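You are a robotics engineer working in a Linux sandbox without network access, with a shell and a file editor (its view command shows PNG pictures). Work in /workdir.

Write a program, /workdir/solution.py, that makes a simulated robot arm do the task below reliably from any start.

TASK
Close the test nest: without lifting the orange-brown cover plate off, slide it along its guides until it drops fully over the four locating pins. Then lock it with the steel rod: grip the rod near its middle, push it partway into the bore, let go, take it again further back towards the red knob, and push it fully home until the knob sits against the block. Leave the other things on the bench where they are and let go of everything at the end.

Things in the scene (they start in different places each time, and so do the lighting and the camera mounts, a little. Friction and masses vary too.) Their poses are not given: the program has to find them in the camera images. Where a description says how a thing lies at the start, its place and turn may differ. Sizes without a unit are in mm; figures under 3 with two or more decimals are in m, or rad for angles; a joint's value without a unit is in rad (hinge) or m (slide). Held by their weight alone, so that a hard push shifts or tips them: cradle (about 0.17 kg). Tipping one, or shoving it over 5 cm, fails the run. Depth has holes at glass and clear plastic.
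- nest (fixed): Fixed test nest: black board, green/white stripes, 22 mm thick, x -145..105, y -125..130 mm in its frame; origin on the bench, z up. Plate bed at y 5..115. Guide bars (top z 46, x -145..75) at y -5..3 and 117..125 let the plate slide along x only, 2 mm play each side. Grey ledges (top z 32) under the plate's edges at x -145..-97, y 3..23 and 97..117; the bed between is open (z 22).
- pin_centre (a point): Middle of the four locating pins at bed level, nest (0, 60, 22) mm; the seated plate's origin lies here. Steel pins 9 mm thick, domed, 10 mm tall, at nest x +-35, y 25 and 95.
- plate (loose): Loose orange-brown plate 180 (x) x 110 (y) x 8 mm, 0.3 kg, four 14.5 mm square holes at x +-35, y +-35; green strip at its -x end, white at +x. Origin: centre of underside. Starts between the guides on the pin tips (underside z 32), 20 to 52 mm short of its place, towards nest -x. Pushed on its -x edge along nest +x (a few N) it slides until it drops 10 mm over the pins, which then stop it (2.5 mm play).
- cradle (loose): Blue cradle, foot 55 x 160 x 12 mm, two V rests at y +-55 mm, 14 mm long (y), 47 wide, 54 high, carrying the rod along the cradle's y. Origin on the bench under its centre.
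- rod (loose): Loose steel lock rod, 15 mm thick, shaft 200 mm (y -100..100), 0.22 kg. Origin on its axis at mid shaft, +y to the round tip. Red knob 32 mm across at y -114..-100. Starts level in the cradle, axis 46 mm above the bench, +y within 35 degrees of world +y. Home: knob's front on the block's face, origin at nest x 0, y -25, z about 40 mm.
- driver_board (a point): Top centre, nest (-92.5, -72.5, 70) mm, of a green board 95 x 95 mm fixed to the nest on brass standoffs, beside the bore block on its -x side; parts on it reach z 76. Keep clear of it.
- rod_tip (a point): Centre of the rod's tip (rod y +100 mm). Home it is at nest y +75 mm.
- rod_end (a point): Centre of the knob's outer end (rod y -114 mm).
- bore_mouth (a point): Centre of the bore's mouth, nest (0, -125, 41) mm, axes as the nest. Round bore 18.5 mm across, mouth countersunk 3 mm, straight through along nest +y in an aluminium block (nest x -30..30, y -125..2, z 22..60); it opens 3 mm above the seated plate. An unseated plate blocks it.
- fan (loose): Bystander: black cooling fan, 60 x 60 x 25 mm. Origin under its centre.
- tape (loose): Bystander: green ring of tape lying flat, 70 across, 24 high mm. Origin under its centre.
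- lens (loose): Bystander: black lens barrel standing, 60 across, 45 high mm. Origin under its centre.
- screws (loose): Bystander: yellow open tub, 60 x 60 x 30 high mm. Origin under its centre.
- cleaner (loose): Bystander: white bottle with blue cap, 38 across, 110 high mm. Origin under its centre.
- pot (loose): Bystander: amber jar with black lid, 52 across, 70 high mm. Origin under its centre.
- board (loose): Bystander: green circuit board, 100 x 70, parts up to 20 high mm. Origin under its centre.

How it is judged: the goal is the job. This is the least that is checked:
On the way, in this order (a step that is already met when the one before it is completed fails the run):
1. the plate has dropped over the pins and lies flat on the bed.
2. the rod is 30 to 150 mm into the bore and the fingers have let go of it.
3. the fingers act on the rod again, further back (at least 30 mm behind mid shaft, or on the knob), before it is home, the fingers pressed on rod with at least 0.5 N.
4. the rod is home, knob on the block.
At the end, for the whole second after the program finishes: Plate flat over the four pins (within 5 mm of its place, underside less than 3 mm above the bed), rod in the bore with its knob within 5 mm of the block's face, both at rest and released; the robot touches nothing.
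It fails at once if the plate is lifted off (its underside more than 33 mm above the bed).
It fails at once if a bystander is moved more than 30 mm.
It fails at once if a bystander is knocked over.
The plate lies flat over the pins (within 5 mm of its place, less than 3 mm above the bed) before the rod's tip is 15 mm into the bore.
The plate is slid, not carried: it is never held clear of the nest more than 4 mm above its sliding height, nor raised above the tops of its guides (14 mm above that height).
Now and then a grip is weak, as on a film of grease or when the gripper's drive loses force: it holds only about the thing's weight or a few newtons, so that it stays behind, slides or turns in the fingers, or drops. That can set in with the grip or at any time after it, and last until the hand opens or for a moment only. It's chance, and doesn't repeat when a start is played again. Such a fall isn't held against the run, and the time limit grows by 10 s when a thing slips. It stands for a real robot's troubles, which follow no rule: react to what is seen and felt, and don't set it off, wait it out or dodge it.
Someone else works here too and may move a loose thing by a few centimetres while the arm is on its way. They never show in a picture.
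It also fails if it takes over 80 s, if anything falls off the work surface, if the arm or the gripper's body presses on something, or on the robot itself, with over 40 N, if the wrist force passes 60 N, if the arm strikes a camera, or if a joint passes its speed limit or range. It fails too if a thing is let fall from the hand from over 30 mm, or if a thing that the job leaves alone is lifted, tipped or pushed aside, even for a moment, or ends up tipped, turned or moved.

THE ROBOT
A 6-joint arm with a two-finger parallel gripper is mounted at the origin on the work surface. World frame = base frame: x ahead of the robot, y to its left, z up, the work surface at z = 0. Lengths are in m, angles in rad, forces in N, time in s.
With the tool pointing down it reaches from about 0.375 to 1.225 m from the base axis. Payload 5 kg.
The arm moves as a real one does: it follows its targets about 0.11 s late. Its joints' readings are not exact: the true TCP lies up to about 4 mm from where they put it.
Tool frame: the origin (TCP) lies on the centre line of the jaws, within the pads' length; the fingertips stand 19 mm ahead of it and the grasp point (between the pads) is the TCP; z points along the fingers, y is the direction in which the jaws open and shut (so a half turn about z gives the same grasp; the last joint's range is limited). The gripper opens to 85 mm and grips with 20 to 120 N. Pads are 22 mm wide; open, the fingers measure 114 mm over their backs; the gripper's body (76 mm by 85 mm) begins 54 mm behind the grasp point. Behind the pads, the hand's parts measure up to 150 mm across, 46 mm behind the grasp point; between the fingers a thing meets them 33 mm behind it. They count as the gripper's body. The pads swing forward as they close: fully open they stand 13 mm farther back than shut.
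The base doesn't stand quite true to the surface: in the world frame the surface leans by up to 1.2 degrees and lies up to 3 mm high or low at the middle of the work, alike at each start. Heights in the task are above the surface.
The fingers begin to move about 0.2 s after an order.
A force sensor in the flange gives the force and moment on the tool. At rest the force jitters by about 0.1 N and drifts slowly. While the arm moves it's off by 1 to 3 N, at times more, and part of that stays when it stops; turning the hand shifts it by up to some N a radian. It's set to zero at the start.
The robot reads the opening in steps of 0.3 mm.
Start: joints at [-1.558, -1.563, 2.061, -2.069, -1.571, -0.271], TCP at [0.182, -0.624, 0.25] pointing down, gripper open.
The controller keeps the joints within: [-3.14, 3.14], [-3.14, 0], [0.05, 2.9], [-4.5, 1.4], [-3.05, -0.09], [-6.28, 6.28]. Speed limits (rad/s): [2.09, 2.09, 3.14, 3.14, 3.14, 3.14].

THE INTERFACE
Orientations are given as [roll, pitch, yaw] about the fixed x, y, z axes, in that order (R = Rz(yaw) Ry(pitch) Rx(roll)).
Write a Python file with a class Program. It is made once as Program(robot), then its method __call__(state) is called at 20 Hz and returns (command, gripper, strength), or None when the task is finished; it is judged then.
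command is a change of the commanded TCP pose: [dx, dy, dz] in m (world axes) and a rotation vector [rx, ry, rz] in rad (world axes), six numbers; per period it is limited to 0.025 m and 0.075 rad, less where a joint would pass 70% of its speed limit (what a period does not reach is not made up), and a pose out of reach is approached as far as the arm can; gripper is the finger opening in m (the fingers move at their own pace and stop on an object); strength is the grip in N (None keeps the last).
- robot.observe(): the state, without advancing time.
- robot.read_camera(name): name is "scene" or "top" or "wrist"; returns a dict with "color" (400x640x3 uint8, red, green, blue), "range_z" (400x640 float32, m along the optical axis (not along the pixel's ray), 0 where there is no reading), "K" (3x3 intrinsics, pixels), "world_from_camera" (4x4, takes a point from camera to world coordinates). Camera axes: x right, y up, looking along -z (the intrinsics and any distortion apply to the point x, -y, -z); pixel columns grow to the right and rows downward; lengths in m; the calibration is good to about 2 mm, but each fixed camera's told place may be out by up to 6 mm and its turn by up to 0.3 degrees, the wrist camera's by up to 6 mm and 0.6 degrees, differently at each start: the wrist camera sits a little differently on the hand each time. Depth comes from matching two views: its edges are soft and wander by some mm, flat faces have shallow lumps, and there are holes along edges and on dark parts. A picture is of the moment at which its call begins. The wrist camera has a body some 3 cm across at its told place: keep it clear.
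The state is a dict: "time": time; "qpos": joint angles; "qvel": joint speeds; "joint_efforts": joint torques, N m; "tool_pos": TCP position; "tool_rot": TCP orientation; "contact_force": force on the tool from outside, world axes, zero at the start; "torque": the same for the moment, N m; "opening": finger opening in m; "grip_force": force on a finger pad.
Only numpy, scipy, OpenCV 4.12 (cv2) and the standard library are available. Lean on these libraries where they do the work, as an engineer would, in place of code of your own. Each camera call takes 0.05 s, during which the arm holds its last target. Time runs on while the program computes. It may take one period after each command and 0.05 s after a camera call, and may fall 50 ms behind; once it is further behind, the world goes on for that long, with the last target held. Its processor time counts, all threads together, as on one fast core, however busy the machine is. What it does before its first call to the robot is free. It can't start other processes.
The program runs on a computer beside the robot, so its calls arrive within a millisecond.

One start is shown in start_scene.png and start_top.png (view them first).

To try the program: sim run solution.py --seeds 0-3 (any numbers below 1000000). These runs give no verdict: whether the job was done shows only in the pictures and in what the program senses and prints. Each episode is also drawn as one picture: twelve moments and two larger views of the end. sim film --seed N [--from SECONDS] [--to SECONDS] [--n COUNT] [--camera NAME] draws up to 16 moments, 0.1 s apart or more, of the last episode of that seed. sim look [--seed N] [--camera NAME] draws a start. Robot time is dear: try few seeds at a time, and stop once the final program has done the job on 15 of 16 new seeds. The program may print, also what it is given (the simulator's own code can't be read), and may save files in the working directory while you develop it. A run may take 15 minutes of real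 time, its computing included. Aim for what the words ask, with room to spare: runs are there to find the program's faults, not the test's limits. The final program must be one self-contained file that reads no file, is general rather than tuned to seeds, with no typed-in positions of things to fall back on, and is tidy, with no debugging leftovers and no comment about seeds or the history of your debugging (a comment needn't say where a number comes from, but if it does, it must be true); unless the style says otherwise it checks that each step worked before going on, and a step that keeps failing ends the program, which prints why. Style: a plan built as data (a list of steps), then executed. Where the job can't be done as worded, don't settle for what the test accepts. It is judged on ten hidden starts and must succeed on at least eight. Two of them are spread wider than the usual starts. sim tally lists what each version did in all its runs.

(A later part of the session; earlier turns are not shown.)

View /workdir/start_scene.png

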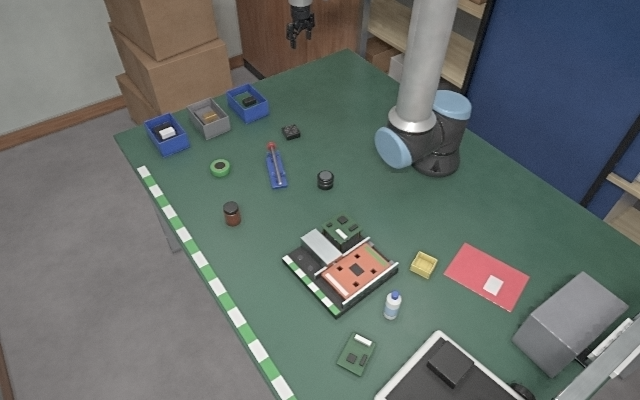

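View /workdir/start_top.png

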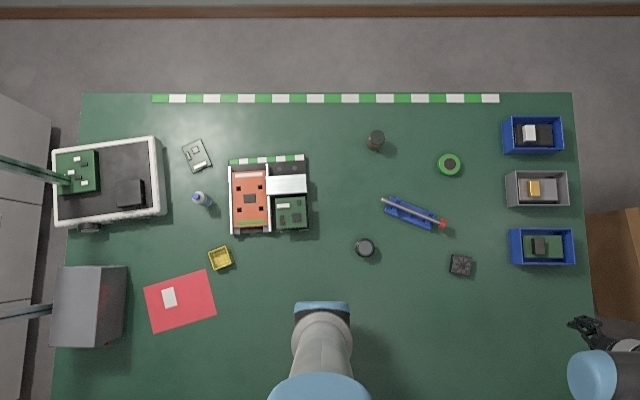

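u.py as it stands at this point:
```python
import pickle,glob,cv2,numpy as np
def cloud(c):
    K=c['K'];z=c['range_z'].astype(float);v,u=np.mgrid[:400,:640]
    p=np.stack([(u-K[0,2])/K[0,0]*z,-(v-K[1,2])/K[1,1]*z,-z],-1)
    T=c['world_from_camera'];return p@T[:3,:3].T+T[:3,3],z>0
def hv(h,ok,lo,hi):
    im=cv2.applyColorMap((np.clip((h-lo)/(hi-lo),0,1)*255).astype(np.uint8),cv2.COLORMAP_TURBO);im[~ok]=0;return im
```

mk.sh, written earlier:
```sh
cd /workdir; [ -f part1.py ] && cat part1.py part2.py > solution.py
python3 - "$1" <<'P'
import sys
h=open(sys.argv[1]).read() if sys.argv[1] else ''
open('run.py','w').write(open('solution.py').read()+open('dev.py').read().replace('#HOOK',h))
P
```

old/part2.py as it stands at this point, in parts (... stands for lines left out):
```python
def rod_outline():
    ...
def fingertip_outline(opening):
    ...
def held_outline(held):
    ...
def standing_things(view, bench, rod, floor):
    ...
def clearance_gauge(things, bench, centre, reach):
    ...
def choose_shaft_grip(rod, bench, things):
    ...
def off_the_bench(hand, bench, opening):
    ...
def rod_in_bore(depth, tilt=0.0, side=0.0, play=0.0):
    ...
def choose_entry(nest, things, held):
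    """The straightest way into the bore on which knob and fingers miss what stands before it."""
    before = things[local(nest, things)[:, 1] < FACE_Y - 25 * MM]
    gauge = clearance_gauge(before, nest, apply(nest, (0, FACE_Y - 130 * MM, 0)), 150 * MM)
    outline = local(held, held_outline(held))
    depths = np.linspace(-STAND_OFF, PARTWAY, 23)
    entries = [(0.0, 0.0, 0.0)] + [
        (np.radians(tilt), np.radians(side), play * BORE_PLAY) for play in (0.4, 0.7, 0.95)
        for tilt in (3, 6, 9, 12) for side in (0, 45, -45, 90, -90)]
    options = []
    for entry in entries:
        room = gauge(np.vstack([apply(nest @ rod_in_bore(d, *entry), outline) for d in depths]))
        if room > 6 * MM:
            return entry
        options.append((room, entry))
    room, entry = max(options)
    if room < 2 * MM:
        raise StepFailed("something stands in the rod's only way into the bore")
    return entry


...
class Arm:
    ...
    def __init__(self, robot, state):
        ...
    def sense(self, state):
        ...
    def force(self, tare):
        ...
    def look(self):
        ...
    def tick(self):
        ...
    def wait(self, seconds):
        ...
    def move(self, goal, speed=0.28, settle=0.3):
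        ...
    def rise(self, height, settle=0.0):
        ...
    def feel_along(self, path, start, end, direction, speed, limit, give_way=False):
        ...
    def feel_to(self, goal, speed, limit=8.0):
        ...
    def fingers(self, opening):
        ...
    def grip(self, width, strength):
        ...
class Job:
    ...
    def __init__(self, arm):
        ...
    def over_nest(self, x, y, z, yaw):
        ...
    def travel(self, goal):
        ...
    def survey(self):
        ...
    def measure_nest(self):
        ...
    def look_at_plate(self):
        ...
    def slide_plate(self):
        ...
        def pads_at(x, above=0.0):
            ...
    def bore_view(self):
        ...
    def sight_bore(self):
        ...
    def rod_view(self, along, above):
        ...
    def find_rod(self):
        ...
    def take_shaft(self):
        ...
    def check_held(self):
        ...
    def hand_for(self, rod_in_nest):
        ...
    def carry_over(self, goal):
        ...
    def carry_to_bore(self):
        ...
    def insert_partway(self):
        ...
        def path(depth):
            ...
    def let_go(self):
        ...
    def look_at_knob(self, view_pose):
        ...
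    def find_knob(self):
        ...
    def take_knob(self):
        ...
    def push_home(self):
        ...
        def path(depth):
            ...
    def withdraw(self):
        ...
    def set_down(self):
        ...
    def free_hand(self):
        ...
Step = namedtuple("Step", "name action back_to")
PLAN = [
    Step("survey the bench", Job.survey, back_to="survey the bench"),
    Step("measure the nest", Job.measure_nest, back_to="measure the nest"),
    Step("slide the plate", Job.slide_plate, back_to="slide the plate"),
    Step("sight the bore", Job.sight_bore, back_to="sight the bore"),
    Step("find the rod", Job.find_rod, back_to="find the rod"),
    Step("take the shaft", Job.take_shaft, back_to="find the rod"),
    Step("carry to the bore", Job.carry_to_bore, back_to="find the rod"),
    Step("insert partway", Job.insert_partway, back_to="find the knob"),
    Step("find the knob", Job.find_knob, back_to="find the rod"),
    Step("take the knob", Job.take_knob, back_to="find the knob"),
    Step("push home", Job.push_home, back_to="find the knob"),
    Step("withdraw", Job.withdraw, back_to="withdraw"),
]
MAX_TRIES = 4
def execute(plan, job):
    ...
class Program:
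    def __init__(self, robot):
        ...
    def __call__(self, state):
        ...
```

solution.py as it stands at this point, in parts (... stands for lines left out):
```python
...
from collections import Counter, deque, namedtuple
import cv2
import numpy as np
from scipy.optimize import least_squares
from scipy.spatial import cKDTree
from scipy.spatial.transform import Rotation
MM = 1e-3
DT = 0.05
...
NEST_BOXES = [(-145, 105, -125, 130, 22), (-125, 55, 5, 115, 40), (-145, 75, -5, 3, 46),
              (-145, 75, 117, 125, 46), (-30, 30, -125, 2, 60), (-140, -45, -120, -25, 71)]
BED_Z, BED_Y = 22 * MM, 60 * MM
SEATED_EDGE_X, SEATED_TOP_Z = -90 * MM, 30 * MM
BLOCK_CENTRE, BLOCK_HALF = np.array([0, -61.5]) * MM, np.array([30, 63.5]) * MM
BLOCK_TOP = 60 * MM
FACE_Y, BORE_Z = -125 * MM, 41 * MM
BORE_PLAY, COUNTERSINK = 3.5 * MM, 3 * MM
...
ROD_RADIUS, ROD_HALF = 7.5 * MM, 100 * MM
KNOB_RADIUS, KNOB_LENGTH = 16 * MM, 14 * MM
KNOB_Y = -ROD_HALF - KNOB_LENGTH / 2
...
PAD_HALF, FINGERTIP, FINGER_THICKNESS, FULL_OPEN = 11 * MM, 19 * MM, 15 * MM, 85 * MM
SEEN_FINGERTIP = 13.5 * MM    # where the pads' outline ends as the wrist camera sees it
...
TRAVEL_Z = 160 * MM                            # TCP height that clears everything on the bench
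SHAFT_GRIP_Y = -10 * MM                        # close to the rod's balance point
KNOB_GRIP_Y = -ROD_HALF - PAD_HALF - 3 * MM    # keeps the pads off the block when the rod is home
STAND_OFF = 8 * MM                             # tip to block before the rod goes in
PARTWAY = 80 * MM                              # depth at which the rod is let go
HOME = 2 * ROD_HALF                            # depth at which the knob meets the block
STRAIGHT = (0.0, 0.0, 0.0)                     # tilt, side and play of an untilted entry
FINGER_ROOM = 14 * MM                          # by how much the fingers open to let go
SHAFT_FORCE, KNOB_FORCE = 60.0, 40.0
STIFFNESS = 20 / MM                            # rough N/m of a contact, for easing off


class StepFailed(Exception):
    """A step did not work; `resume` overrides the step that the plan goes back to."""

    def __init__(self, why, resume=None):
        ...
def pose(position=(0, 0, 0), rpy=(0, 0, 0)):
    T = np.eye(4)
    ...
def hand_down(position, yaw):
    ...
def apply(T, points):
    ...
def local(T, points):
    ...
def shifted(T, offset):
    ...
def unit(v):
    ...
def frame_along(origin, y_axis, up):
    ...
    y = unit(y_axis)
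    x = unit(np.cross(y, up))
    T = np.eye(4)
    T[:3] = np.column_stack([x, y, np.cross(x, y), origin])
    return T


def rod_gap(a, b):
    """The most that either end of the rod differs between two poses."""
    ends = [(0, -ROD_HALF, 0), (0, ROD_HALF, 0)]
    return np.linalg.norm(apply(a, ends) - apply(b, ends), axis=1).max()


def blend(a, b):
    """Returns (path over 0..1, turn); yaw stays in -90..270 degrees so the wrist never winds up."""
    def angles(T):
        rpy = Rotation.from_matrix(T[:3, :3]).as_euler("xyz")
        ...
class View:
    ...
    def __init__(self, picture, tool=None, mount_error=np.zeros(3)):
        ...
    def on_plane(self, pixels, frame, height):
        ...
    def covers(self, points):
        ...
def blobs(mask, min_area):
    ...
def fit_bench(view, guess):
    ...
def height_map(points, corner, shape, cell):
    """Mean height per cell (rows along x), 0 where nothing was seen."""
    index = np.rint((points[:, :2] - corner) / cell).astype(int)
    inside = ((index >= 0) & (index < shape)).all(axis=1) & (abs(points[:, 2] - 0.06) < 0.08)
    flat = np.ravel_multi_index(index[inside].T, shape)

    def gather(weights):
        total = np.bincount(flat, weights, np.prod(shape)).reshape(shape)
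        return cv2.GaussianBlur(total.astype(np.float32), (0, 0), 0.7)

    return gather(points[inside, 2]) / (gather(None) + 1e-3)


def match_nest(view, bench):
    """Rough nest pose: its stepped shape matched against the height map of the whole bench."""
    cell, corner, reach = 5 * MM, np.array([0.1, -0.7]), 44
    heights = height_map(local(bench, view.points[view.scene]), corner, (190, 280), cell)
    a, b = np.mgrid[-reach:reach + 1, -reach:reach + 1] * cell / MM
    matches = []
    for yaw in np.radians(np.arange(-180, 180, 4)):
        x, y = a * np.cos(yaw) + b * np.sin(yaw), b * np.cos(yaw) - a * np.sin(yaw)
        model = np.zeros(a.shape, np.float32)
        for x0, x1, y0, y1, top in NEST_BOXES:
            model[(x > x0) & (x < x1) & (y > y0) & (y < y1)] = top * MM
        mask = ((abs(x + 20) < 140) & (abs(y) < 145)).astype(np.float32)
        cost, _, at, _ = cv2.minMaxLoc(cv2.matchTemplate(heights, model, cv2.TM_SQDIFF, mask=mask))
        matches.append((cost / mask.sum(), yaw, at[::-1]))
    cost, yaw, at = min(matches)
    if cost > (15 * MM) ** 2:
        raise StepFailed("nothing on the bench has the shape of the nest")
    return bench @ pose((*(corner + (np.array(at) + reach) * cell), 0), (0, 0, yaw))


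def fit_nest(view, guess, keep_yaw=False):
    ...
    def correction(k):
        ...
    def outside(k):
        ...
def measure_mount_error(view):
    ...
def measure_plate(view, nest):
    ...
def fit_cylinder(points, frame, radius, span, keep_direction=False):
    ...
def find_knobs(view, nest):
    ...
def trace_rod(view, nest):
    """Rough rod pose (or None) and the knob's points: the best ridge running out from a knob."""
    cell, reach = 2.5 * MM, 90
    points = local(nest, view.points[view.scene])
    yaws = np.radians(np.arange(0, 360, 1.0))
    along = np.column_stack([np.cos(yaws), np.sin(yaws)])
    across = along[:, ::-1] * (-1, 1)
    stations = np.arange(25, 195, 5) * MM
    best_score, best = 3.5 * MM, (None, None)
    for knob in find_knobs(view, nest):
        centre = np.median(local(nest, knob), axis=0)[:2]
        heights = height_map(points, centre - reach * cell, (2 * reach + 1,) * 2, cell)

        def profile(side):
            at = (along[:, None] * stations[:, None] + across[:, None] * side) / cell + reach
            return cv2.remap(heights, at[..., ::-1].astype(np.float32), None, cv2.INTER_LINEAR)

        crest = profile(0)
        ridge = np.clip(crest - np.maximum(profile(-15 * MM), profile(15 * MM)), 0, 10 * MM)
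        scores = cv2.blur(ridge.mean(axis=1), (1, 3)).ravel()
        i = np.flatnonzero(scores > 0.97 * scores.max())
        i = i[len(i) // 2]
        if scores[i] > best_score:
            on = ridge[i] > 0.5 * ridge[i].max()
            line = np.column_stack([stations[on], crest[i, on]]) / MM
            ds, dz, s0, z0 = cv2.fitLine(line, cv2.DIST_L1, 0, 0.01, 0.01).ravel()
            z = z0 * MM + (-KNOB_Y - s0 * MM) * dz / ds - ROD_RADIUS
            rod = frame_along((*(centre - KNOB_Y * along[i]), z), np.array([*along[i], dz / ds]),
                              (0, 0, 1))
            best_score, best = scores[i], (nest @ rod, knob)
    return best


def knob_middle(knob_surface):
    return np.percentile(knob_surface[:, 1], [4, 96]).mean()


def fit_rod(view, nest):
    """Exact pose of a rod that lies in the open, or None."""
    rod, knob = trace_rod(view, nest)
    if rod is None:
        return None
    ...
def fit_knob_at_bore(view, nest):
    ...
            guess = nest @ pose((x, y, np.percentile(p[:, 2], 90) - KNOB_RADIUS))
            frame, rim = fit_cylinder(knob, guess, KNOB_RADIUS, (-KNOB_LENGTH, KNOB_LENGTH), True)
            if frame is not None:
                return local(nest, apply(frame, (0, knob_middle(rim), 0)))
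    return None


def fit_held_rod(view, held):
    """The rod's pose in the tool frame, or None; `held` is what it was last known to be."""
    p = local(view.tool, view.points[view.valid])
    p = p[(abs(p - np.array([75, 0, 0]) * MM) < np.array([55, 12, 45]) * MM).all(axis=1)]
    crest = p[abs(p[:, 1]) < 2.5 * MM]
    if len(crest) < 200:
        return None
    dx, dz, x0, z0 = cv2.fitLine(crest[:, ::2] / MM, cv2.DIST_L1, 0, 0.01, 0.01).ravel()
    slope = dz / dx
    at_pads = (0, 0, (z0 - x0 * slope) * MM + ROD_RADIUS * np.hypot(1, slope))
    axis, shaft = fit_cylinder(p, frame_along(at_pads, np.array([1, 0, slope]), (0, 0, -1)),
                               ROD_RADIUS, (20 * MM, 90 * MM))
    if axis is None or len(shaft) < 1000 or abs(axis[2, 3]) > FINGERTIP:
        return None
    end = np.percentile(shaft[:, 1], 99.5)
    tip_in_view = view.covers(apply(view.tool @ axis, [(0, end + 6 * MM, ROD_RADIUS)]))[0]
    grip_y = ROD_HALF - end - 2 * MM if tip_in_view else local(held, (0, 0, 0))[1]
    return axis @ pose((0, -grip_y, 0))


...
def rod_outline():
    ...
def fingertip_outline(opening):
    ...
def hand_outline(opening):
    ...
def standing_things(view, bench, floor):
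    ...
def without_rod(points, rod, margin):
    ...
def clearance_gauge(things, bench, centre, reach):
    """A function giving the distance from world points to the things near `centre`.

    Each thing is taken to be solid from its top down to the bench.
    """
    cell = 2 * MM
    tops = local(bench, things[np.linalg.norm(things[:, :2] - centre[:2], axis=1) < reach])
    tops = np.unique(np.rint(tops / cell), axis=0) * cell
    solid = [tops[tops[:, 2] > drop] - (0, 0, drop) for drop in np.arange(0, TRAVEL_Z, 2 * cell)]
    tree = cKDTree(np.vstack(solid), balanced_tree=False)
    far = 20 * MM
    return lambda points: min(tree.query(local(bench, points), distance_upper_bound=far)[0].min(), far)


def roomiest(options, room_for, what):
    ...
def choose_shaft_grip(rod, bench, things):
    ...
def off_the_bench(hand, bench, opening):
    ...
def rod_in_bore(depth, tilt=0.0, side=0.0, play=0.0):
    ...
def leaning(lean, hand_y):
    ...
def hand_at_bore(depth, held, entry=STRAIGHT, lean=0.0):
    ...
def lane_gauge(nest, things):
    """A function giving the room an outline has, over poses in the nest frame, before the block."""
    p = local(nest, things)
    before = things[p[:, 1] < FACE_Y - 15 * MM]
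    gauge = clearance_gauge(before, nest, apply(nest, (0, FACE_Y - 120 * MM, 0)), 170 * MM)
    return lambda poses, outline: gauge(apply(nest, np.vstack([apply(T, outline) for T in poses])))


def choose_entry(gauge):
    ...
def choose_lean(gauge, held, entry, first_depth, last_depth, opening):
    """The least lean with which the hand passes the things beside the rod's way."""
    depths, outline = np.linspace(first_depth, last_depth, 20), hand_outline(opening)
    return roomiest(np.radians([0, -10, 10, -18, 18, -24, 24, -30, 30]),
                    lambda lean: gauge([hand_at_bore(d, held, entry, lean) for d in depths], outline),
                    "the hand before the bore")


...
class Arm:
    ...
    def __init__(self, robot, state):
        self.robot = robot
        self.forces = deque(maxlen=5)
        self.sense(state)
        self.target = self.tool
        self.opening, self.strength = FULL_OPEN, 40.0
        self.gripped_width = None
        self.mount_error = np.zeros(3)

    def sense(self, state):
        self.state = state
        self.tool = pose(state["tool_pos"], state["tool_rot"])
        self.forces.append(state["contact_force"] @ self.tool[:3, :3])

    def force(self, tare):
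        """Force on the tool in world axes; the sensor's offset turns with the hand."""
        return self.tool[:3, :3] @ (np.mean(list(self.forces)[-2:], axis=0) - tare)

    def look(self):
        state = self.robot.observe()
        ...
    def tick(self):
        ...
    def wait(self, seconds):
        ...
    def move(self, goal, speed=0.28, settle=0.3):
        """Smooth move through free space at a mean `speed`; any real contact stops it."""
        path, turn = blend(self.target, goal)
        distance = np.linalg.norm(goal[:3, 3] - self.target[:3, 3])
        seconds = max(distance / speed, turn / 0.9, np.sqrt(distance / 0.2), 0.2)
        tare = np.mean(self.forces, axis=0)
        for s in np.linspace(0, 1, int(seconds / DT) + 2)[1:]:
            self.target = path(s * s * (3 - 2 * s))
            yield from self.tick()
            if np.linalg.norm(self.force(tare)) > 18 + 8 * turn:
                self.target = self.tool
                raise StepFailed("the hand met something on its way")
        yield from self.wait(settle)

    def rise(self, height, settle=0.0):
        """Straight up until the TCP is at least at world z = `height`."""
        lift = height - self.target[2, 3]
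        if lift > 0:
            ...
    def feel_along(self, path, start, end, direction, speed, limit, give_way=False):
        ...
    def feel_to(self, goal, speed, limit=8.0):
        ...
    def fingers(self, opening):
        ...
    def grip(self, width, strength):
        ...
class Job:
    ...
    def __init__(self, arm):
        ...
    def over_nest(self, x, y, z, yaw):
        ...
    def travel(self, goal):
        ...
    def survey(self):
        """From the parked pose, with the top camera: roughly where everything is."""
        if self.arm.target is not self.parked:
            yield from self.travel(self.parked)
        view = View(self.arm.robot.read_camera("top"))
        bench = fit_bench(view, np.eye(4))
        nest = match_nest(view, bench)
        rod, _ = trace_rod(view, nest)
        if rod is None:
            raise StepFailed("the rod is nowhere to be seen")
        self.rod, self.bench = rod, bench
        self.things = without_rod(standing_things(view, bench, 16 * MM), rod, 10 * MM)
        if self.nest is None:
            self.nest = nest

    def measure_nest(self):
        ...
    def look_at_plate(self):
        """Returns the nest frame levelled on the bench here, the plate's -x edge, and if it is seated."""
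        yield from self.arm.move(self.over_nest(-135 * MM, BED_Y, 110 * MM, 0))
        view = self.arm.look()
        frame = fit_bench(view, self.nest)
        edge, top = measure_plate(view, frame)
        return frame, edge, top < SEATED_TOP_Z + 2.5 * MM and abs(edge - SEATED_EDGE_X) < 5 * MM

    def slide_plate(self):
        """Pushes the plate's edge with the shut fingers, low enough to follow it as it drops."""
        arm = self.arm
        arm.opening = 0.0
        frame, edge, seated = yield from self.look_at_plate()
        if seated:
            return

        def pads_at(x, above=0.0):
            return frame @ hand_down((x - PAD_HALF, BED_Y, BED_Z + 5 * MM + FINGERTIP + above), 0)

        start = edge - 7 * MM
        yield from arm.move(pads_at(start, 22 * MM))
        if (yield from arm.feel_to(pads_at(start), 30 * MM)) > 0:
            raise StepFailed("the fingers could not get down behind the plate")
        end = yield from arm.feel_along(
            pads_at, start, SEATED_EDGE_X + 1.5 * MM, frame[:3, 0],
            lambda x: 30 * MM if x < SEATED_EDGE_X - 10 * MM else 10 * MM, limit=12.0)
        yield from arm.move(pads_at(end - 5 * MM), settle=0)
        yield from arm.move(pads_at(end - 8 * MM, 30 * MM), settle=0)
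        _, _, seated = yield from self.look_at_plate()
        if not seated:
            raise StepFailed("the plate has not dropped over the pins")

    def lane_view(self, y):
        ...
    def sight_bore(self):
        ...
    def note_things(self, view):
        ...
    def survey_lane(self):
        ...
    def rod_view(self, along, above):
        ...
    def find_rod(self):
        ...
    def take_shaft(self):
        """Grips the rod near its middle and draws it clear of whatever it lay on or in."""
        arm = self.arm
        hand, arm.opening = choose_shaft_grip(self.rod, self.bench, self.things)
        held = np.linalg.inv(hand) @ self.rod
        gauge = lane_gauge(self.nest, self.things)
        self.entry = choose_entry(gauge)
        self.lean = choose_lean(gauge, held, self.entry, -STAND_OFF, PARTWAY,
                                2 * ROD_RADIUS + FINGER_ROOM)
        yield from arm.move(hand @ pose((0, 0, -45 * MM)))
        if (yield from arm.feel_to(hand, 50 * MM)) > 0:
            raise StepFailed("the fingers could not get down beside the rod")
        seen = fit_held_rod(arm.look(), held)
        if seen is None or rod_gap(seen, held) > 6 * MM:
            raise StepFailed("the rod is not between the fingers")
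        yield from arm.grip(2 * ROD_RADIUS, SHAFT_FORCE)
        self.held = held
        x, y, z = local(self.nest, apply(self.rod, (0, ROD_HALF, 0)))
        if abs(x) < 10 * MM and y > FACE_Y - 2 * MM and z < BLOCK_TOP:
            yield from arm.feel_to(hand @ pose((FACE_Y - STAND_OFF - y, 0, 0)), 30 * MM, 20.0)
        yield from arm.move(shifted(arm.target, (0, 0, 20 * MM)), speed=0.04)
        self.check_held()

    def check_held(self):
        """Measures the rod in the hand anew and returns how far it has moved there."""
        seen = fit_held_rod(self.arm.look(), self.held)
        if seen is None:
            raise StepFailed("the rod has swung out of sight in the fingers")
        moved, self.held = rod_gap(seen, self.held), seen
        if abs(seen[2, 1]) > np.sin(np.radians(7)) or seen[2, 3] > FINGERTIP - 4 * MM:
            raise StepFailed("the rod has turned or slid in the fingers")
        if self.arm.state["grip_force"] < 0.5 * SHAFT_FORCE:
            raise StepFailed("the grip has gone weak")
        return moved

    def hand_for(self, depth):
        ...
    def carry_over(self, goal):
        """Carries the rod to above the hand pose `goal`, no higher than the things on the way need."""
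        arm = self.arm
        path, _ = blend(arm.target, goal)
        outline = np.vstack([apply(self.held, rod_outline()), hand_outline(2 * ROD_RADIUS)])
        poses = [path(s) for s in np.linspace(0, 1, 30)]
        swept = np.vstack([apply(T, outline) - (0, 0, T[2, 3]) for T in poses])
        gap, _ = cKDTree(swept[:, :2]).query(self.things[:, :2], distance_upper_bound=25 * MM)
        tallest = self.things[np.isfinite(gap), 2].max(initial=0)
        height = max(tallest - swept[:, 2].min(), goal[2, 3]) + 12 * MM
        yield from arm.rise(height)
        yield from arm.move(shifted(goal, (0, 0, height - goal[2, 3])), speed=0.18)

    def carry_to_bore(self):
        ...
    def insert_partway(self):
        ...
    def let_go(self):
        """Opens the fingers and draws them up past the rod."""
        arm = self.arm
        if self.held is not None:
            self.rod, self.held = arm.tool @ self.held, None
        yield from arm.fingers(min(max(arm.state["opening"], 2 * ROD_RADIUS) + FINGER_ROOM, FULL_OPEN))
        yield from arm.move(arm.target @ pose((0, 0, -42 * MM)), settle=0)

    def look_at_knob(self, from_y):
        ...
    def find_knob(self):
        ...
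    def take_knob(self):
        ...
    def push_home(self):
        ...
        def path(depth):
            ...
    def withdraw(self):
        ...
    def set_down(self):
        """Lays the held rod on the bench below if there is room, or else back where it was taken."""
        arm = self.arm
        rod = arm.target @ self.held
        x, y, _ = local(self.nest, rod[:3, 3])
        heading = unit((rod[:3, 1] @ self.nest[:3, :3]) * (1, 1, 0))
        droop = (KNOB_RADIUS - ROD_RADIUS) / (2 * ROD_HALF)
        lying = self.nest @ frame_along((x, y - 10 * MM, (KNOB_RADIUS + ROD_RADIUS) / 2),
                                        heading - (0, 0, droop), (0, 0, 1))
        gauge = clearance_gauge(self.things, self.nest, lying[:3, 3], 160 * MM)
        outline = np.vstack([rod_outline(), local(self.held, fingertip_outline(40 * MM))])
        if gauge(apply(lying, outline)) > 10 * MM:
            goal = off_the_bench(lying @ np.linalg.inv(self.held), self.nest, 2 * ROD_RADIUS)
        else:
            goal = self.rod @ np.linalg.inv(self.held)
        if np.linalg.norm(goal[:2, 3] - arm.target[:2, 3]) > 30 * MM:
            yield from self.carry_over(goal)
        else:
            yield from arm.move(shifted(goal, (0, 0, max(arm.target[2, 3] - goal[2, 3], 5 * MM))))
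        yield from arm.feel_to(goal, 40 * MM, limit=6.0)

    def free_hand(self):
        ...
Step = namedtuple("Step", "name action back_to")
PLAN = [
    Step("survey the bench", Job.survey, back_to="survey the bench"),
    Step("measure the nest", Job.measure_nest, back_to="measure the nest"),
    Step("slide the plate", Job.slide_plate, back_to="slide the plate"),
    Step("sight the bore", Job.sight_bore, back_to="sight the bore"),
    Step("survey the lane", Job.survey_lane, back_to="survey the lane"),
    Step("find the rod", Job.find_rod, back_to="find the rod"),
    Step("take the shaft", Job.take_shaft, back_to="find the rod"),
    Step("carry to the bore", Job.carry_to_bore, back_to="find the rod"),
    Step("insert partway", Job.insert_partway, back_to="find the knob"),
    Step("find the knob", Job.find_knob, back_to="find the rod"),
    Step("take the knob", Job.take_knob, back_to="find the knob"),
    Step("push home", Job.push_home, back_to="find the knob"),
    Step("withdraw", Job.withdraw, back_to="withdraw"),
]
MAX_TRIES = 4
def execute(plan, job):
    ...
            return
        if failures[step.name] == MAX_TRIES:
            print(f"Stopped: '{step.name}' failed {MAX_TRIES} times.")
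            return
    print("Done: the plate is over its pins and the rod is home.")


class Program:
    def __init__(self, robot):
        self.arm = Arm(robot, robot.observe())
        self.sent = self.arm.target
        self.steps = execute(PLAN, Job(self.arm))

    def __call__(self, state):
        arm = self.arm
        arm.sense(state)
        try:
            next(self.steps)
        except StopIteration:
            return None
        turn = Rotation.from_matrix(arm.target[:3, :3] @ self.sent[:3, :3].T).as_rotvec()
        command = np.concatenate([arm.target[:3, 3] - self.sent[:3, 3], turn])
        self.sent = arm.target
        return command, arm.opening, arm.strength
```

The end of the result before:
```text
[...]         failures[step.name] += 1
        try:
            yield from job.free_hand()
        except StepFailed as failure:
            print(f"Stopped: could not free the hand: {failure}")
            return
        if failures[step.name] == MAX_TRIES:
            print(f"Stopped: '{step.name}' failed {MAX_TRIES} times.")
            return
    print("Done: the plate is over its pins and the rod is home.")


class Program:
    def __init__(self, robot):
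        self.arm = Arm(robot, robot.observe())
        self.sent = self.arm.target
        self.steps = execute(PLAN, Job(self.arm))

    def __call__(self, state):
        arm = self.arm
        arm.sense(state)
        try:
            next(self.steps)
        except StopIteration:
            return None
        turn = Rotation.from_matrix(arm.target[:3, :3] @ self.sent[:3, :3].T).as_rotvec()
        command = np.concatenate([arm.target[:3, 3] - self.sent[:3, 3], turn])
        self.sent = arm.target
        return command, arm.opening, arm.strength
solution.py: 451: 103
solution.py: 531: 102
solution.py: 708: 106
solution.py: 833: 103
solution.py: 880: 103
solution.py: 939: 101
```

```bash
cd /workdir; python3 - <<'E'
s=open('solution.py').read()
def rep(a,b,n=1):
    global s
    assert s.count(a)==n,(a,s.count(a));s=s.replace(a,b)
rep('''def fit_held_rod(view, held):
    """The rod's pose in the tool frame, or None; `held` is what it was last known to be."""
    p = local(view.tool, view.points[view.valid])''','''def fit_held_rod(view, hand, held):
    """The rod's pose between the fingers of `hand`, or None; `held` is what it is thought to be."""
    p = local(hand, view.points[view.valid])''')
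rep('apply(view.tool @ axis,','apply(hand @ axis,')
rep('''        yield from arm.move(hand @ pose((0, 0, -45 * MM)))
        if (yield from arm.feel_to(hand, 50 * MM)) > 0:
            raise StepFailed("the fingers could not get down beside the rod")
        seen = fit_held_rod(arm.look(), held)
        if seen is None or rod_gap(seen, held) > 6 * MM:
            raise StepFailed("the rod is not between the fingers")
''','''
        def check_still_there():
            seen = fit_held_rod(arm.look(), hand, held)
            if seen is None or rod_gap(seen, held) > 5 * MM:
                raise StepFailed("the rod is no longer where it was seen")

        yield from arm.move(hand @ pose((0, 0, -36 * MM)))
        check_still_there()
        if (yield from arm.feel_to(hand, 45 * MM)) > 0:
            raise StepFailed("the fingers could not get down beside the rod")
        check_still_there()
''')
rep('''        seen = fit_held_rod(self.arm.look(), self.held)
''','''        view = self.arm.look()
        seen = fit_held_rod(view, view.tool, self.held)
''')
rep('''        if (yield from arm.feel_to(pads_at(start), 30 * MM)) > 0:''','''        if abs(measure_plate(arm.look(), frame)[0] - edge) > 4 * MM:
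            raise StepFailed("the plate is no longer where it was seen")
        if (yield from arm.feel_to(pads_at(start), 30 * MM)) > 0:''')
rep('''            goal = off_the_bench(lying @ np.linalg.inv(self.held), self.nest, 2 * ROD_RADIUS)
        else:
            goal = self.rod @ np.linalg.inv(self.held)
''','''            self.rod = lying
        swing = np.arcsin(self.held[2, 1])
        left_to_pivot = swing - np.clip(swing, -np.radians(15), np.radians(15))
        goal = self.rod @ np.linalg.inv(self.held) @ pose(rpy=(0, -left_to_pivot, 0))
        goal = off_the_bench(goal, self.nest, 2 * ROD_RADIUS)
''')
rep('''        yield from arm.feel_to(goal, 40 * MM, limit=6.0)
''','''        arm.strength = LIGHT_FORCE
        yield from arm.feel_to(goal, 35 * MM, limit=10.0)
''')
rep('SHAFT_FORCE, KNOB_FORCE = 60.0, 40.0','SHAFT_FORCE, KNOB_FORCE, LIGHT_FORCE = 60.0, 40.0, 20.0')
rep('''        """Lays the held rod on the bench below if there is room, or else back where it was taken."""
''','''        """Lays the held rod on the bench below if there is room, or else back where it was taken.

        A rod that has swung far in the fingers pivots level in a light grip as it touches down.
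        """
''')
# line lengths
rep('''    return lambda points: min(tree.query(local(bench, points), distance_upper_bound=far)[0].min(), far)
''','''
    def gauge(points):
        return min(tree.query(local(bench, points), distance_upper_bound=far)[0].min(), far)

    return gauge
''')
rep('''    return roomiest(np.radians([0, -10, 10, -18, 18, -24, 24, -30, 30]),
                    lambda lean: gauge([hand_at_bore(d, held, entry, lean) for d in depths], outline),
                    "the hand before the bore")''','''    leans = np.radians([0, -10, 10, -18, 18, -24, 24, -30, 30])
    return roomiest(
        leans, lambda lean: gauge([hand_at_bore(d, held, entry, lean) for d in depths], outline),
        "the hand before the bore")''')
rep('Returns the nest frame levelled on the bench here, the plate\'s -x edge, and if it is seated.','Returns the nest frame as levelled here, the plate\'s -x edge and whether it is seated.')
rep('Carries the rod to above the hand pose `goal`, no higher than the things on the way need.','Carries the rod to above the hand pose `goal`, as low as the things on the way allow.')
rep('''        yield from arm.fingers(min(max(arm.state["opening"], 2 * ROD_RADIUS) + FINGER_ROOM, FULL_OPEN))
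''','''        width = max(arm.state["opening"], 2 * ROD_RADIUS)
        yield from arm.fingers(min(width + FINGER_ROOM, FULL_OPEN))
''')
rep('''    p = local(nest, things)
    before = things[p[:, 1] <''','''    before = things[local(nest, things)[:, 1] <''')
open('solution.py','w').write(s)
import numpy as np
L=np.load('lay.npy');y=L[:,3];p=L[:,1:3]+np.c_[-.16*np.cos(y)-.06*np.sin(y),-.16*np.sin(y)+.06*np.cos(y)];r=np.hypot(*p.T)
print([(int(L[i,0]),round(r[i],3)) for i in np.argsort(r)[:12]])
E
awk 'length>100{print FNR": "length}' solution.py; head -60 solution.py
```

```text
[(60, np.float64(0.341)), (43, np.float64(0.364)), (37, np.float64(0.371)), (1, np.float64(0.378)), (116, np.float64(0.379)), (68, np.float64(0.381)), (148, np.float64(0.396)), (41, np.float64(0.397)), (137, np.float64(0.405)), (124, np.float64(0.405)), (149, np.float64(0.406)), (74, np.float64(0.411))]
"""Close the test nest: slide the cover plate over its pins, then lock it with the rod.

The top camera finds the nest and the rod roughly; the wrist camera measures each thing from
close by just before it is touched. PLAN, at the end of the file, lists the steps. Every step
checks its own result and names the step to go back to if that check fails.

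Poses are 4x4 matrices in the world frame; lengths are in m.
"""
from collections import Counter, deque, namedtuple

import cv2
import numpy as np
from scipy.optimize import least_squares
from scipy.spatial import cKDTree
from scipy.spatial.transform import Rotation

MM = 1e-3
DT = 0.05

# Nest, in its own frame. NEST_BOXES are (x0, x1, y0, y1, top) in mm, lowest first.
NEST_BOXES = [(-145, 105, -125, 130, 22), (-125, 55, 5, 115, 40), (-145, 75, -5, 3, 46),
              (-145, 75, 117, 125, 46), (-30, 30, -125, 2, 60), (-140, -45, -120, -25, 71)]
BED_Z, BED_Y = 22 * MM, 60 * MM
SEATED_EDGE_X, SEATED_TOP_Z = -90 * MM, 30 * MM
BLOCK_CENTRE, BLOCK_HALF = np.array([0, -61.5]) * MM, np.array([30, 63.5]) * MM
BLOCK_TOP = 60 * MM
FACE_Y, BORE_Z = -125 * MM, 41 * MM
BORE_PLAY, COUNTERSINK = 3.5 * MM, 3 * MM

# Rod, in its own frame.
ROD_RADIUS, ROD_HALF = 7.5 * MM, 100 * MM
KNOB_RADIUS, KNOB_LENGTH = 16 * MM, 14 * MM
KNOB_Y = -ROD_HALF - KNOB_LENGTH / 2

# Hand, in the tool frame.
PAD_HALF, FINGERTIP, FINGER_THICKNESS, FULL_OPEN = 11 * MM, 19 * MM, 15 * MM, 85 * MM
SEEN_FINGERTIP = 13.5 * MM    # where the pads' outline ends as the wrist camera sees it

# How the job is done.
TRAVEL_Z = 160 * MM                            # TCP height that clears everything on the bench
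SHAFT_GRIP_Y = -10 * MM                        # close to the rod's balance point
KNOB_GRIP_Y = -ROD_HALF - PAD_HALF - 3 * MM    # keeps the pads off the block when the rod is home
STAND_OFF = 8 * MM                             # tip to block before the rod goes in
PARTWAY = 80 * MM                              # depth at which the rod is let go
HOME = 2 * ROD_HALF                            # depth at which the knob meets the block
STRAIGHT = (0.0, 0.0, 0.0)                     # tilt, side and play of an untilted entry
FINGER_ROOM = 14 * MM                          # by how much the fingers open to let go
SHAFT_FORCE, KNOB_FORCE, LIGHT_FORCE = 60.0, 40.0, 20.0
STIFFNESS = 20 / MM                            # rough N/m of a contact, for easing off


class StepFailed(Exception):
    """A step did not work; `resume` overrides the step that the plan goes back to."""

    def __init__(self, why, resume=None):
        super().__init__(why)
        self.resume = resume


# ---------------------------------------------------------------- geometry
```

```bash
cd /workdir; python3 - <<'E'
s=open('solution.py').read()
def rep(a,b,n=1):
    global s
    assert s.count(a)==n,(a,s.count(a));s=s.replace(a,b)
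rep('''def rod_gap(a, b):
    """The most that either end of the rod differs between two poses."""
    ends = [(0, -ROD_HALF, 0), (0, ROD_HALF, 0)]
    return np.linalg.norm(apply(a, ends) - apply(b, ends), axis=1).max()
''','''def rod_gap(a, b, lengthwise=True):
    """The most that either end of the rod differs between two poses, or only sideways."""
    ends = np.array([(0, -ROD_HALF, 0), (0, ROD_HALF, 0)])
    return np.linalg.norm((local(b, apply(a, ends)) - ends) * (1, lengthwise, 1), axis=1).max()
''')
rep('rod_gap(seen, held) > 5','rod_gap(seen, held, lengthwise=False) > 5')
open('solution.py','w').write(s)
E
bash mk.sh ""; sim run run.py --seeds 60
cat > h_drop2.py <<'E'
_ip=Job.insert_partway;_n=[0]
def _ins(job):
    _n[0]+=1
    if _n[0]==1:
        job.depth=PARTWAY
        yield from job.arm.feel_along(job.hand_for,-STAND_OFF,.022,job.nest[:3,1],lambda d:.02,15.,True)
        job.arm.opening=.05
        yield from job.arm.wait(.8)
        job.arm.gripped_width=None
        raise StepFailed('TEST lost at 22 mm')
    yield from _ip(job)
PLAN=[s._replace(action=_ins) if s.action is _ip else s for s in PLAN]
E
bash mk.sh h_drop2.py; sim run run.py --seeds 5
```

```text
seed 60: ran (42.81 s, 0.41 s of it while the program computed)
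  peaks (forces smoothed over 0.04 s; joint_speed as a share of its limit): {'wrist_N': 11.93, 'joint_speed': 0.47}
  printed:
    0.0 survey the bench
    0.0 measure the nest
         measure_mount_error [4.2 4.3 1.9]
         fit_nest [485.8  16.9  -2.2   0.6  -0.   13.7]
    3.1 slide the plate
         measure_plate [-114.5   40.4]
         measure_plate [-114.7   40.2]
         feel 22.0/22.0 against 0.9 side 1.0 off [0. 0. 0.]
         feel -88.5/-88.5 against 2.9 side 1.3 off [0. 0. 0.]
         measure_plate [-88.   30.3]
    9.9 sight the bore
         fit_nest [486.8  17.9  -0.6   0.9  -0.2  13.7]
    13.1 survey the lane
    14.8 find the rod
         fit_rod [ 406.2 -272.8   41.3    0.8    0.6  -33.5]
         fit_rod [ 406.4 -273.6   41.7    0.8    0.6  -33.3]
    17.0 take the shaft
         room 12.9 (first 12.9) the fingers beside the rod
         room 20.0 (first 20.0) the rod on its way into the bore
         choose_entry (array([0., 0.]), 0.0)
         room 20.0 (first 20.0) the hand before the bore
         choose_lean 0.0
         fit_held_rod [ 10.   -0.3   0.1 180.    0.   90.1]
         feel 36.0/36.0 against 0.6 side 1.5 off [0. 0. 0.]
         fit_held_rod [ 10.   -0.3   0.1 180.   -0.   90.1]
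         fit_held_rod [  10.    -0.     0.3 -179.8   -0.    90. ]
    20.8 carry to the bore
         fit_held_rod [  10.    -0.     0.4 -179.8    0.    89.9]
         feel 62.7/62.7 against 1.2 side 1.4 off [0. 0. 0.]
         fit_held_rod [  10.    -0.     0.4 -179.8   -0.    90.1]
    24.8 insert partway
         feel 80.0/80.0 against 1.5 side 1.8 off [0. 0. 0.]
    29.3 find the knob
         fit_knob_at_bore [   0.8 -252.4   32.6]
    31.6 take the knob
         room 20.0 (first 20.0) the hand before the bore
         choose_lean 0.0
         feel 40.0/40.0 against 1.1 side 1.1 off [0. 0. 0.]
    34.2 push home
         feel 199.9/203.0 against 11.9 side 2.3 off [0. 0. 0.]
         fit_knob_at_bore [  -0.  -132.4   38.8]
    40.6 withdraw
    Done: the plate is over its pins and the rod is home.
    /workdir/d/run_1799218490231.pkl
seed 60 drawn, picture: /workdir/pics/film_12_60.png
1 run
seed 5: ran (44.99 s, 0.64 s of it while the program computed)
  peaks (forces smoothed over 0.04 s; joint_speed as a share of its limit): {'wrist_N': 1.32, 'joint_speed': 0.7}
  printed:
    0.0 survey the bench
    0.0 measure the nest
         measure_mount_error [4.2 2.4 3.5]
         fit_nest [597.1 130.6  -0.9   0.6   0.4  -6.3]
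    3.6 slide the plate
         measure_plate [-139.1   40.2]
         measure_plate [-139.5   39.9]
         feel 22.0/22.0 against 1.0 side 1.1 off [0. 0. 0.]
         feel -88.5/-88.5 against 2.0 side 1.0 off [0. 0. 0.]
         measure_plate [-88.3  30.2]
    11.3 sight the bore
         fit_nest [599.  130.8   0.1   0.7   0.3  -6.3]
    14.4 survey the lane
    16.0 find the rod
         fit_rod None
         fit_rod None
         fit_rod None
    'find the rod' failed: the rod is not where it was seen
    30.5 find the rod
         fit_rod None
         fit_rod [ 433.  -284.7   41.4    0.6    0.5  -18.6]
         fit_rod None
    'find the rod' failed: the rod is not where it was seen
    34.9 find the rod
         fit_rod None
         fit_rod [ 433.2 -284.8   41.4    0.7    0.5  -18.2]
         fit_rod None
    'find the rod' failed: the rod is not where it was seen
    39.3 find the rod
         fit_rod None
         fit_rod [ 432.8 -286.1   41.4    0.8    0.5  -18.7]
         fit_rod None
    'find the rod' failed: the rod is not where it was seen
    Stopped: 'find the rod' failed 4 times.
    /workdir/d/run_1799218521797.pkl
seed 5 drawn, picture: /workdir/pics/film_13_5.png
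1 run
```

```bash
cd /workdir; cat > t3.py <<'E'
from u import *
import solution as S,sys
R=pickle.load(open('d/run_1799218521797.pkl','rb'));ims=[]
for i,c in enumerate(R['pics']):
    if c['name']=='wrist' and 16<c['st']['time']<36:
        v=S.View(c,S.pose(c['st']['tool_pos'],c['st']['tool_rot']),R['err']);k=S.find_knobs(v,R['nest']);r,_=S.trace_rod(v,R['nest'])
        print(i,c['st']['time'],[len(x) for x in k],None if r is None else r[:3,3])
        h,s,_=cv2.split(cv2.cvtColor(v.color,cv2.COLOR_RGB2HSV));im=v.color[...,::-1].copy();im2=im.copy();im2[((h<5)|(h>170))&(s>60)]=(0,255,255);im2[v.hand]//=2
        ims.append(np.hstack([im,im2]))
cv2.imwrite('m.png',np.vstack(ims[:3]))
e=[(round(l['time'],1),round(np.linalg.norm(l['target'][:3,3]-l['tool_pos'])*1000,1),np.abs(l['qvel']).round(2).tolist()) for l in R['log'] if (np.abs(l['qvel'])/[2.09,2.09,3.14,3.14,3.14,3.14]).max()>.62];print(e[::3])
E
python3 t3.py
```

View /workdir/m.png

```text
8 19.3833 [] None
9 20.7833 [] None
11 29.5917 [] None
12 31.2917 [] None
13 32.5417 [322] [ 0.43293021 -0.28182691  0.04079913]
14 33.9417 [] None
15 35.6417 [] None
[(22.7, np.float64(40.8), [1.38, 0.77, 0.28, 0.49, 0.0, 0.98]), (22.8, np.float64(47.5), [1.46, 0.64, 0.18, 0.45, 0.0, 1.12]), (23.0, np.float64(63.2), [1.47, 0.49, 0.12, 0.38, 0.0, 1.17]), (23.1, np.float64(84.3), [1.47, 0.37, 0.08, 0.29, 0.0, 1.19]), (23.3, np.float64(106.5), [1.47, 0.24, 0.06, 0.18, 0.0, 1.18]), (23.4, np.float64(124.6), [1.47, 0.05, 0.06, 0.01, 0.0, 1.14])]
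```

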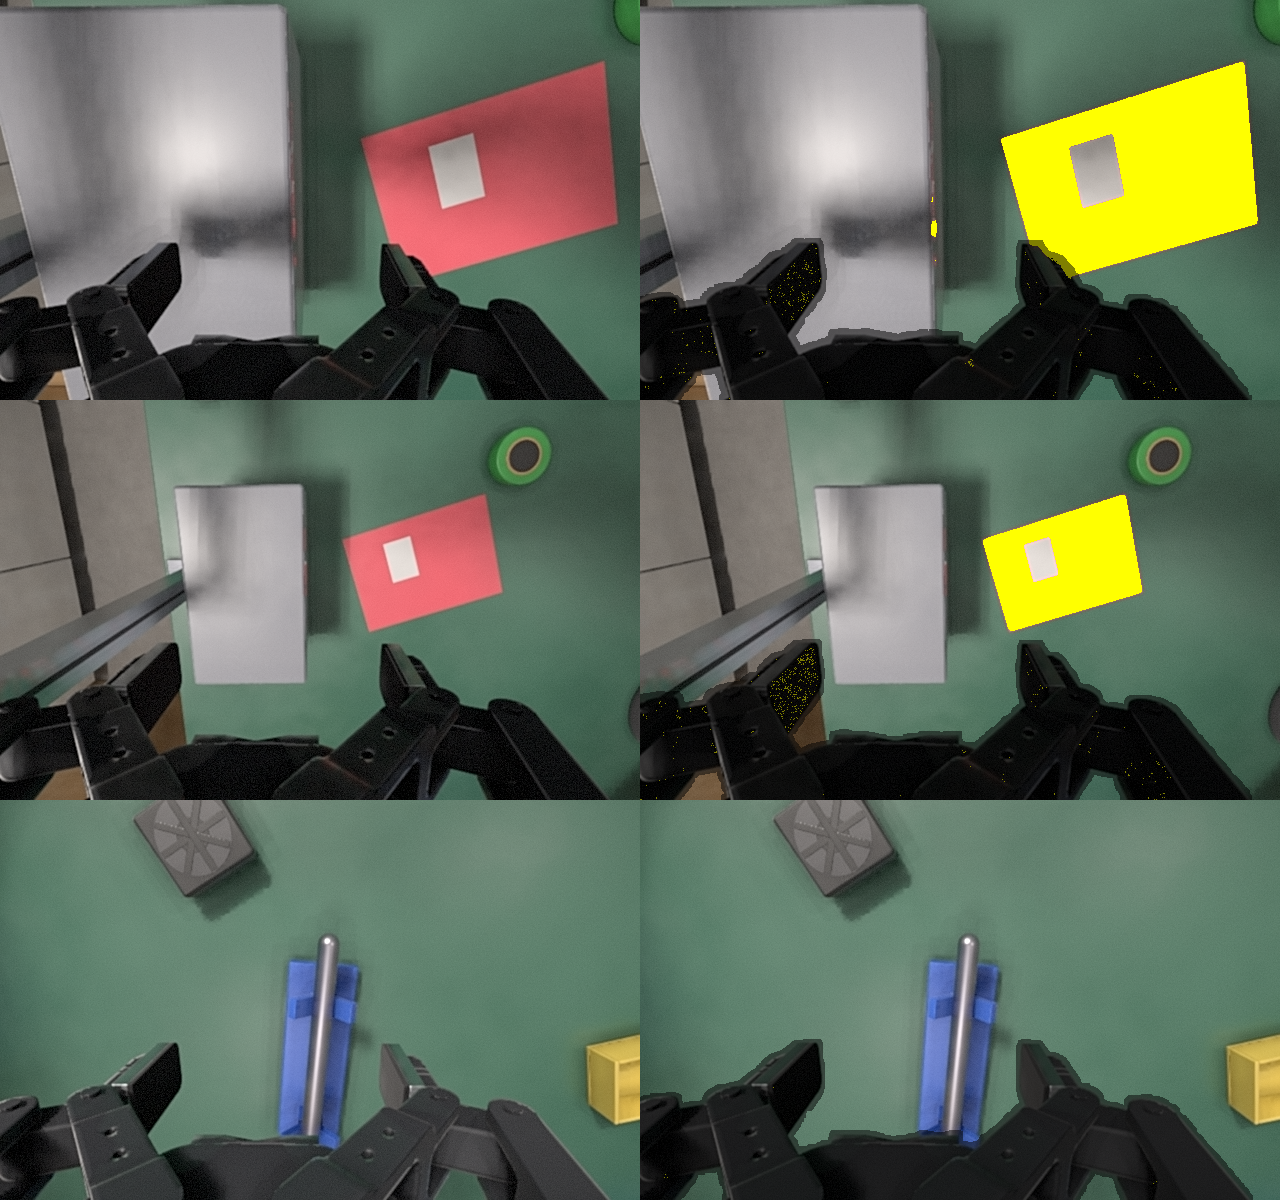

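```bash
cd /workdir; python3 - <<'E'
s=open('solution.py').read()
def rep(a,b,n=1):
    global s
    assert s.count(a)==n,(a,s.count(a));s=s.replace(a,b)
rep('''.all(axis=1) & (abs(points[:, 2] - 0.06) < 0.08)''','''.all(axis=1)''')
rep('gather(points[inside, 2]) /','gather(np.clip(points[inside, 2], -10 * MM, TRAVEL_Z)) /')
i=s.index('        crest = profile(0)');j=s.index('def knob_middle')
s=s[:i]+'''        crest = profile(0)
        ridge = np.clip(crest - np.maximum(profile(-15 * MM), profile(15 * MM)), 0, 10 * MM)
        scores = ridge.mean(axis=1)
        i = np.flatnonzero(scores >= 0.97 * scores.max())
        i = i[len(i) // 2]
        if scores[i] <= best_score:
            continue
        on = ridge[i] > 0.5 * ridge[i].max()
        line = np.column_stack([stations[on], crest[i, on]]) / MM
        ds, dz, s0, z0 = cv2.fitLine(line, cv2.DIST_L1, 0, 0.01, 0.01).ravel()
        top = np.poly1d([dz / ds, (z0 - s0 * dz / ds) * MM])
        straight = np.percentile(abs(crest[i, on] - top(stations[on])), 80) < 5 * MM
        if straight and abs(top(0) + KNOB_RADIUS - ROD_RADIUS - centre[2]) < 15 * MM:
            middle = (*(centre[:2] - KNOB_Y * along[i]), top(-KNOB_Y) - ROD_RADIUS)
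            rod = frame_along(middle, np.array([*along[i], dz / ds]), (0, 0, 1))
            best_score, best = scores[i], (nest @ rod, knob)
    return best


'''+s[j:]
rep('axis=0)[:2]\n        heights = height_map(points, centre - reach','axis=0)\n        heights = height_map(points, centre[:2] - reach')
rep('the best ridge running out from a knob.','the best straight ridge from a knob.')
rep('''        self.target = self.tool
        self.opening,''','''        self.target = self.sent = self.tool
        self.opening,''')
rep('''    def force(self, tare):''','''    def command(self):
        """The change from the target last sent to the present one."""
        turn = Rotation.from_matrix(self.target[:3, :3] @ self.sent[:3, :3].T).as_rotvec()
        change = np.concatenate([self.target[:3, 3] - self.sent[:3, 3], turn])
        self.sent = self.target
        return change, self.opening, self.strength

    def force(self, tare):''')
rep('''        yield from self.wait(settle)
''','''        yield from self.wait(settle)
        if settle and np.linalg.norm(self.tool[:3, 3] - goal[:3, 3]) > 5 * MM:
            yield from self.wait(0.3)
            self.target = self.sent = self.tool
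            raise StepFailed("the arm did not get where it was sent")
''')
s=s[:s.index('class Program')]+'''class Program:
    def __init__(self, robot):
        self.arm = Arm(robot, robot.observe())
        self.steps = execute(PLAN, Job(self.arm))

    def __call__(self, state):
        self.arm.sense(state)
        try:
            next(self.steps)
        except StopIteration:
            return None
        return self.arm.command()
'''
open('solution.py','w').write(s)
E
cat > t4.py <<'E'
from u import *
np.set_printoptions(precision=1,suppress=True,linewidth=200)
src=open('solution.py').read().replace("        if scores[i] <= best_score:","        LOG.append([*(apply(nest,centre)*1000).round(),round(float(scores[i])*1000,1)])\n        if scores[i] <= 0.002:").replace("        if straight and","        LOG[-1]+=[round(np.percentile(abs(crest[i, on] - top(stations[on])), 80)*1000,1),round((top(0) + KNOB_RADIUS - ROD_RADIUS - centre[2])*1000,1)]\n        if scores[i]>best_score and straight and").replace("    if cost > (15","    LOG.append([cost**.5*1000, min(m[0] for m in matches if abs(m[1]-yaw)>.5)**.5*1000])\n    if cost > (15")
G={'LOG':[]};exec(src,G);L=G['LOG']
import sys
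for f in sorted(glob.glob('d/run*')):
    R=pickle.load(open(f,'rb'))
    for c in R['pics']:
        L.clear()
        if c['name']=='top':
            v=G['View'](c);n=G['match_nest'](v,G['fit_bench'](v,np.eye(4)));r,_=G['trace_rod'](v,n);print(f[-10:],'top',(n-R['nest'])[:2,3]*1000,None if r is None else r[:3,3]*1000,[np.array(x) for x in L])
        elif any(m[0]=='find the rod' and m[1]<c['st']['time']<=n_[1]+.01 for m,n_ in zip(R['marks'],R['marks'][1:])) and len(sys.argv)>1:
            v=G['View'](c,G['pose'](c['st']['tool_pos'],c['st']['tool_rot']),R['err']);r=G['fit_rod'](v,R['nest']);print('      wrist',r is not None,[np.array(x) for x in L])
E
python3 t4.py w
```

```text
995509.pkl top [ 0.5 -7.7] [ 448.1 -297.8   45.6] [array([ 8.3, 19.9], dtype=float32), array([ 448. , -405. ,   57. ,    9.8,    3. ,    3.2]), array([123. , 654. ,  53. ,   2.5,   6.7,  64.7])]
      wrist True [array([ 449. , -397. ,   49. ,    9.5,    0.2,    6.4])]
      wrist True [array([ 450. , -396. ,   50. ,    9.2,    0.2,    6.3])]
175308.pkl top [ 4.9 -4.9] [ 565.6 -374.2   37.7] [array([ 8.9, 19.6], dtype=float32), array([ 515. , -469. ,   51. ,    8.4,    4.5,    6.1])]
      wrist True [array([ 521. , -463. ,   52. ,    9.3,    0.2,    4.5])]
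      wrist True [array([ 521. , -464. ,   52. ,    9.3,    0.1,    4.5])]
208136.pkl top [-7.  -2.5] [ 565.4 -279.    38.7] [array([ 8.7, 20.4], dtype=float32), array([ 564. , -386. ,   50. ,    9.5,    4.8,    0.8])]
      wrist True [array([ 571. , -378. ,   53. ,    9.4,    0.2,    4.5])]
      wrist True [array([ 572. , -378. ,   54. ,    9.3,    0.2,    4. ])]
256424.pkl top [ 7.1 -5.3] [ 653.  -294.4   32.4] [array([ 8.5, 20.1], dtype=float32), array([ 603. , -389. ,   46. ,    9.6,    4.6,   -1.3])]
      wrist True [array([ 601. , -379. ,   51. ,    9.5,    0.3,    6.1])]
      wrist True [array([ 600. , -379. ,   51. ,    9.3,    0.3,    6. ])]
297182.pkl top [ 8.4 -2. ] [ 419.8 -336.4   40.6] [array([ 7.7, 20.1], dtype=float32), array([ 373. , -433. ,   51. ,    9.6,    2.7,    4.6])]
      wrist True [array([ 369. , -430. ,   49. ,    9.5,    0.2,    5.9])]
      wrist True [array([ 370. , -431. ,   50. ,    9.3,    0.2,    5.4])]
      wrist True [array([ 369. , -430. ,   50. ,    9.4,    0.3,    6.2])]
      wrist True [array([ 370. , -430. ,   50. ,    9.5,    0.1,    5.3])]
344964.pkl top [ 7.5 -1.4] None [array([ 8.3, 20.3], dtype=float32), array([ 513. , -477. ,   44. ,    9.8,    5.1,    4.9]), array([317. , 390. ,  21. ,   1.5]), array([119. , 661. ,  43. ,   3.6,   6. ,  67.5])]
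      wrist True [array([ 520. , -471. ,   52. ,    9.5,    0.2,    4.6])]
      wrist True [array([ 520. , -471. ,   52. ,    9.3,    0.2,    4.6])]
385545.pkl top [ 4.4 -3. ] [ 504.2 -300.3   39.1] [array([ 7.9, 20.4], dtype=float32), array([ 475. , -403. ,   49. ,    9.7,    4.2,    4.2]), array([117. , 656. ,  47. ,   3.6,   6. ,  89.9])]
      wrist True [array([ 478. , -396. ,   51. ,    9.5,    0.2,    6.2])]
      wrist True [array([ 478. , -396. ,   51. ,    9.4,    0.2,    5.6])]
      wrist True [array([ 522. , -175. ,   24. ,   10. ,    0.2,    4.5])]
      wrist True [array([ 523. , -175. ,   24. ,   10. ,    0.1,    4.4])]
490231.pkl top [ 8.2 -7.9] [ 411.6 -277.8   41.3] [array([ 8. , 20.2], dtype=float32), array([ 352. , -367. ,   55. ,    9.4,    2.6,   -1.1]), array([320. , 376. ,  22. ,   1.6])]
      wrist True [array([ 348. , -362. ,   51. ,    9.4,    0.3,    4.3])]
      wrist True [array([ 349. , -362. ,   52. ,    9.4,    0.1,    4.2])]
521797.pkl top [ 1.  -0.8] [ 432.9 -289.2   35.6] [array([ 8.3, 20.2], dtype=float32), array([276. , 635. , 123. ,   3.2,  27.9, 654.5]), array([ 398. , -390. ,   47. ,    9.3,    2.6,   12.6]), array([134. , 640. ,  92. ,   4.3,   4.2,  34.7])]
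      wrist False []
      wrist False []
521797.pkl top [ 6.  -5.8] [ 432.1 -287.5   37.1] [array([ 9.5, 20.1], dtype=float32), array([ 399. , -389. ,   48. ,    9.4,    3.4,    1.2]), array([128. , 647. ,  73. ,   3.6,   8.3,  71.4])]
      wrist False []
      wrist False []
      wrist True [array([ 399. , -384. ,   49. ,    9.7,    0.6,    7. ])]
      wrist False []
      wrist False []
      wrist True [array([ 400. , -383. ,   48. ,    9.8,    0.6,    7. ])]
      wrist False []
```

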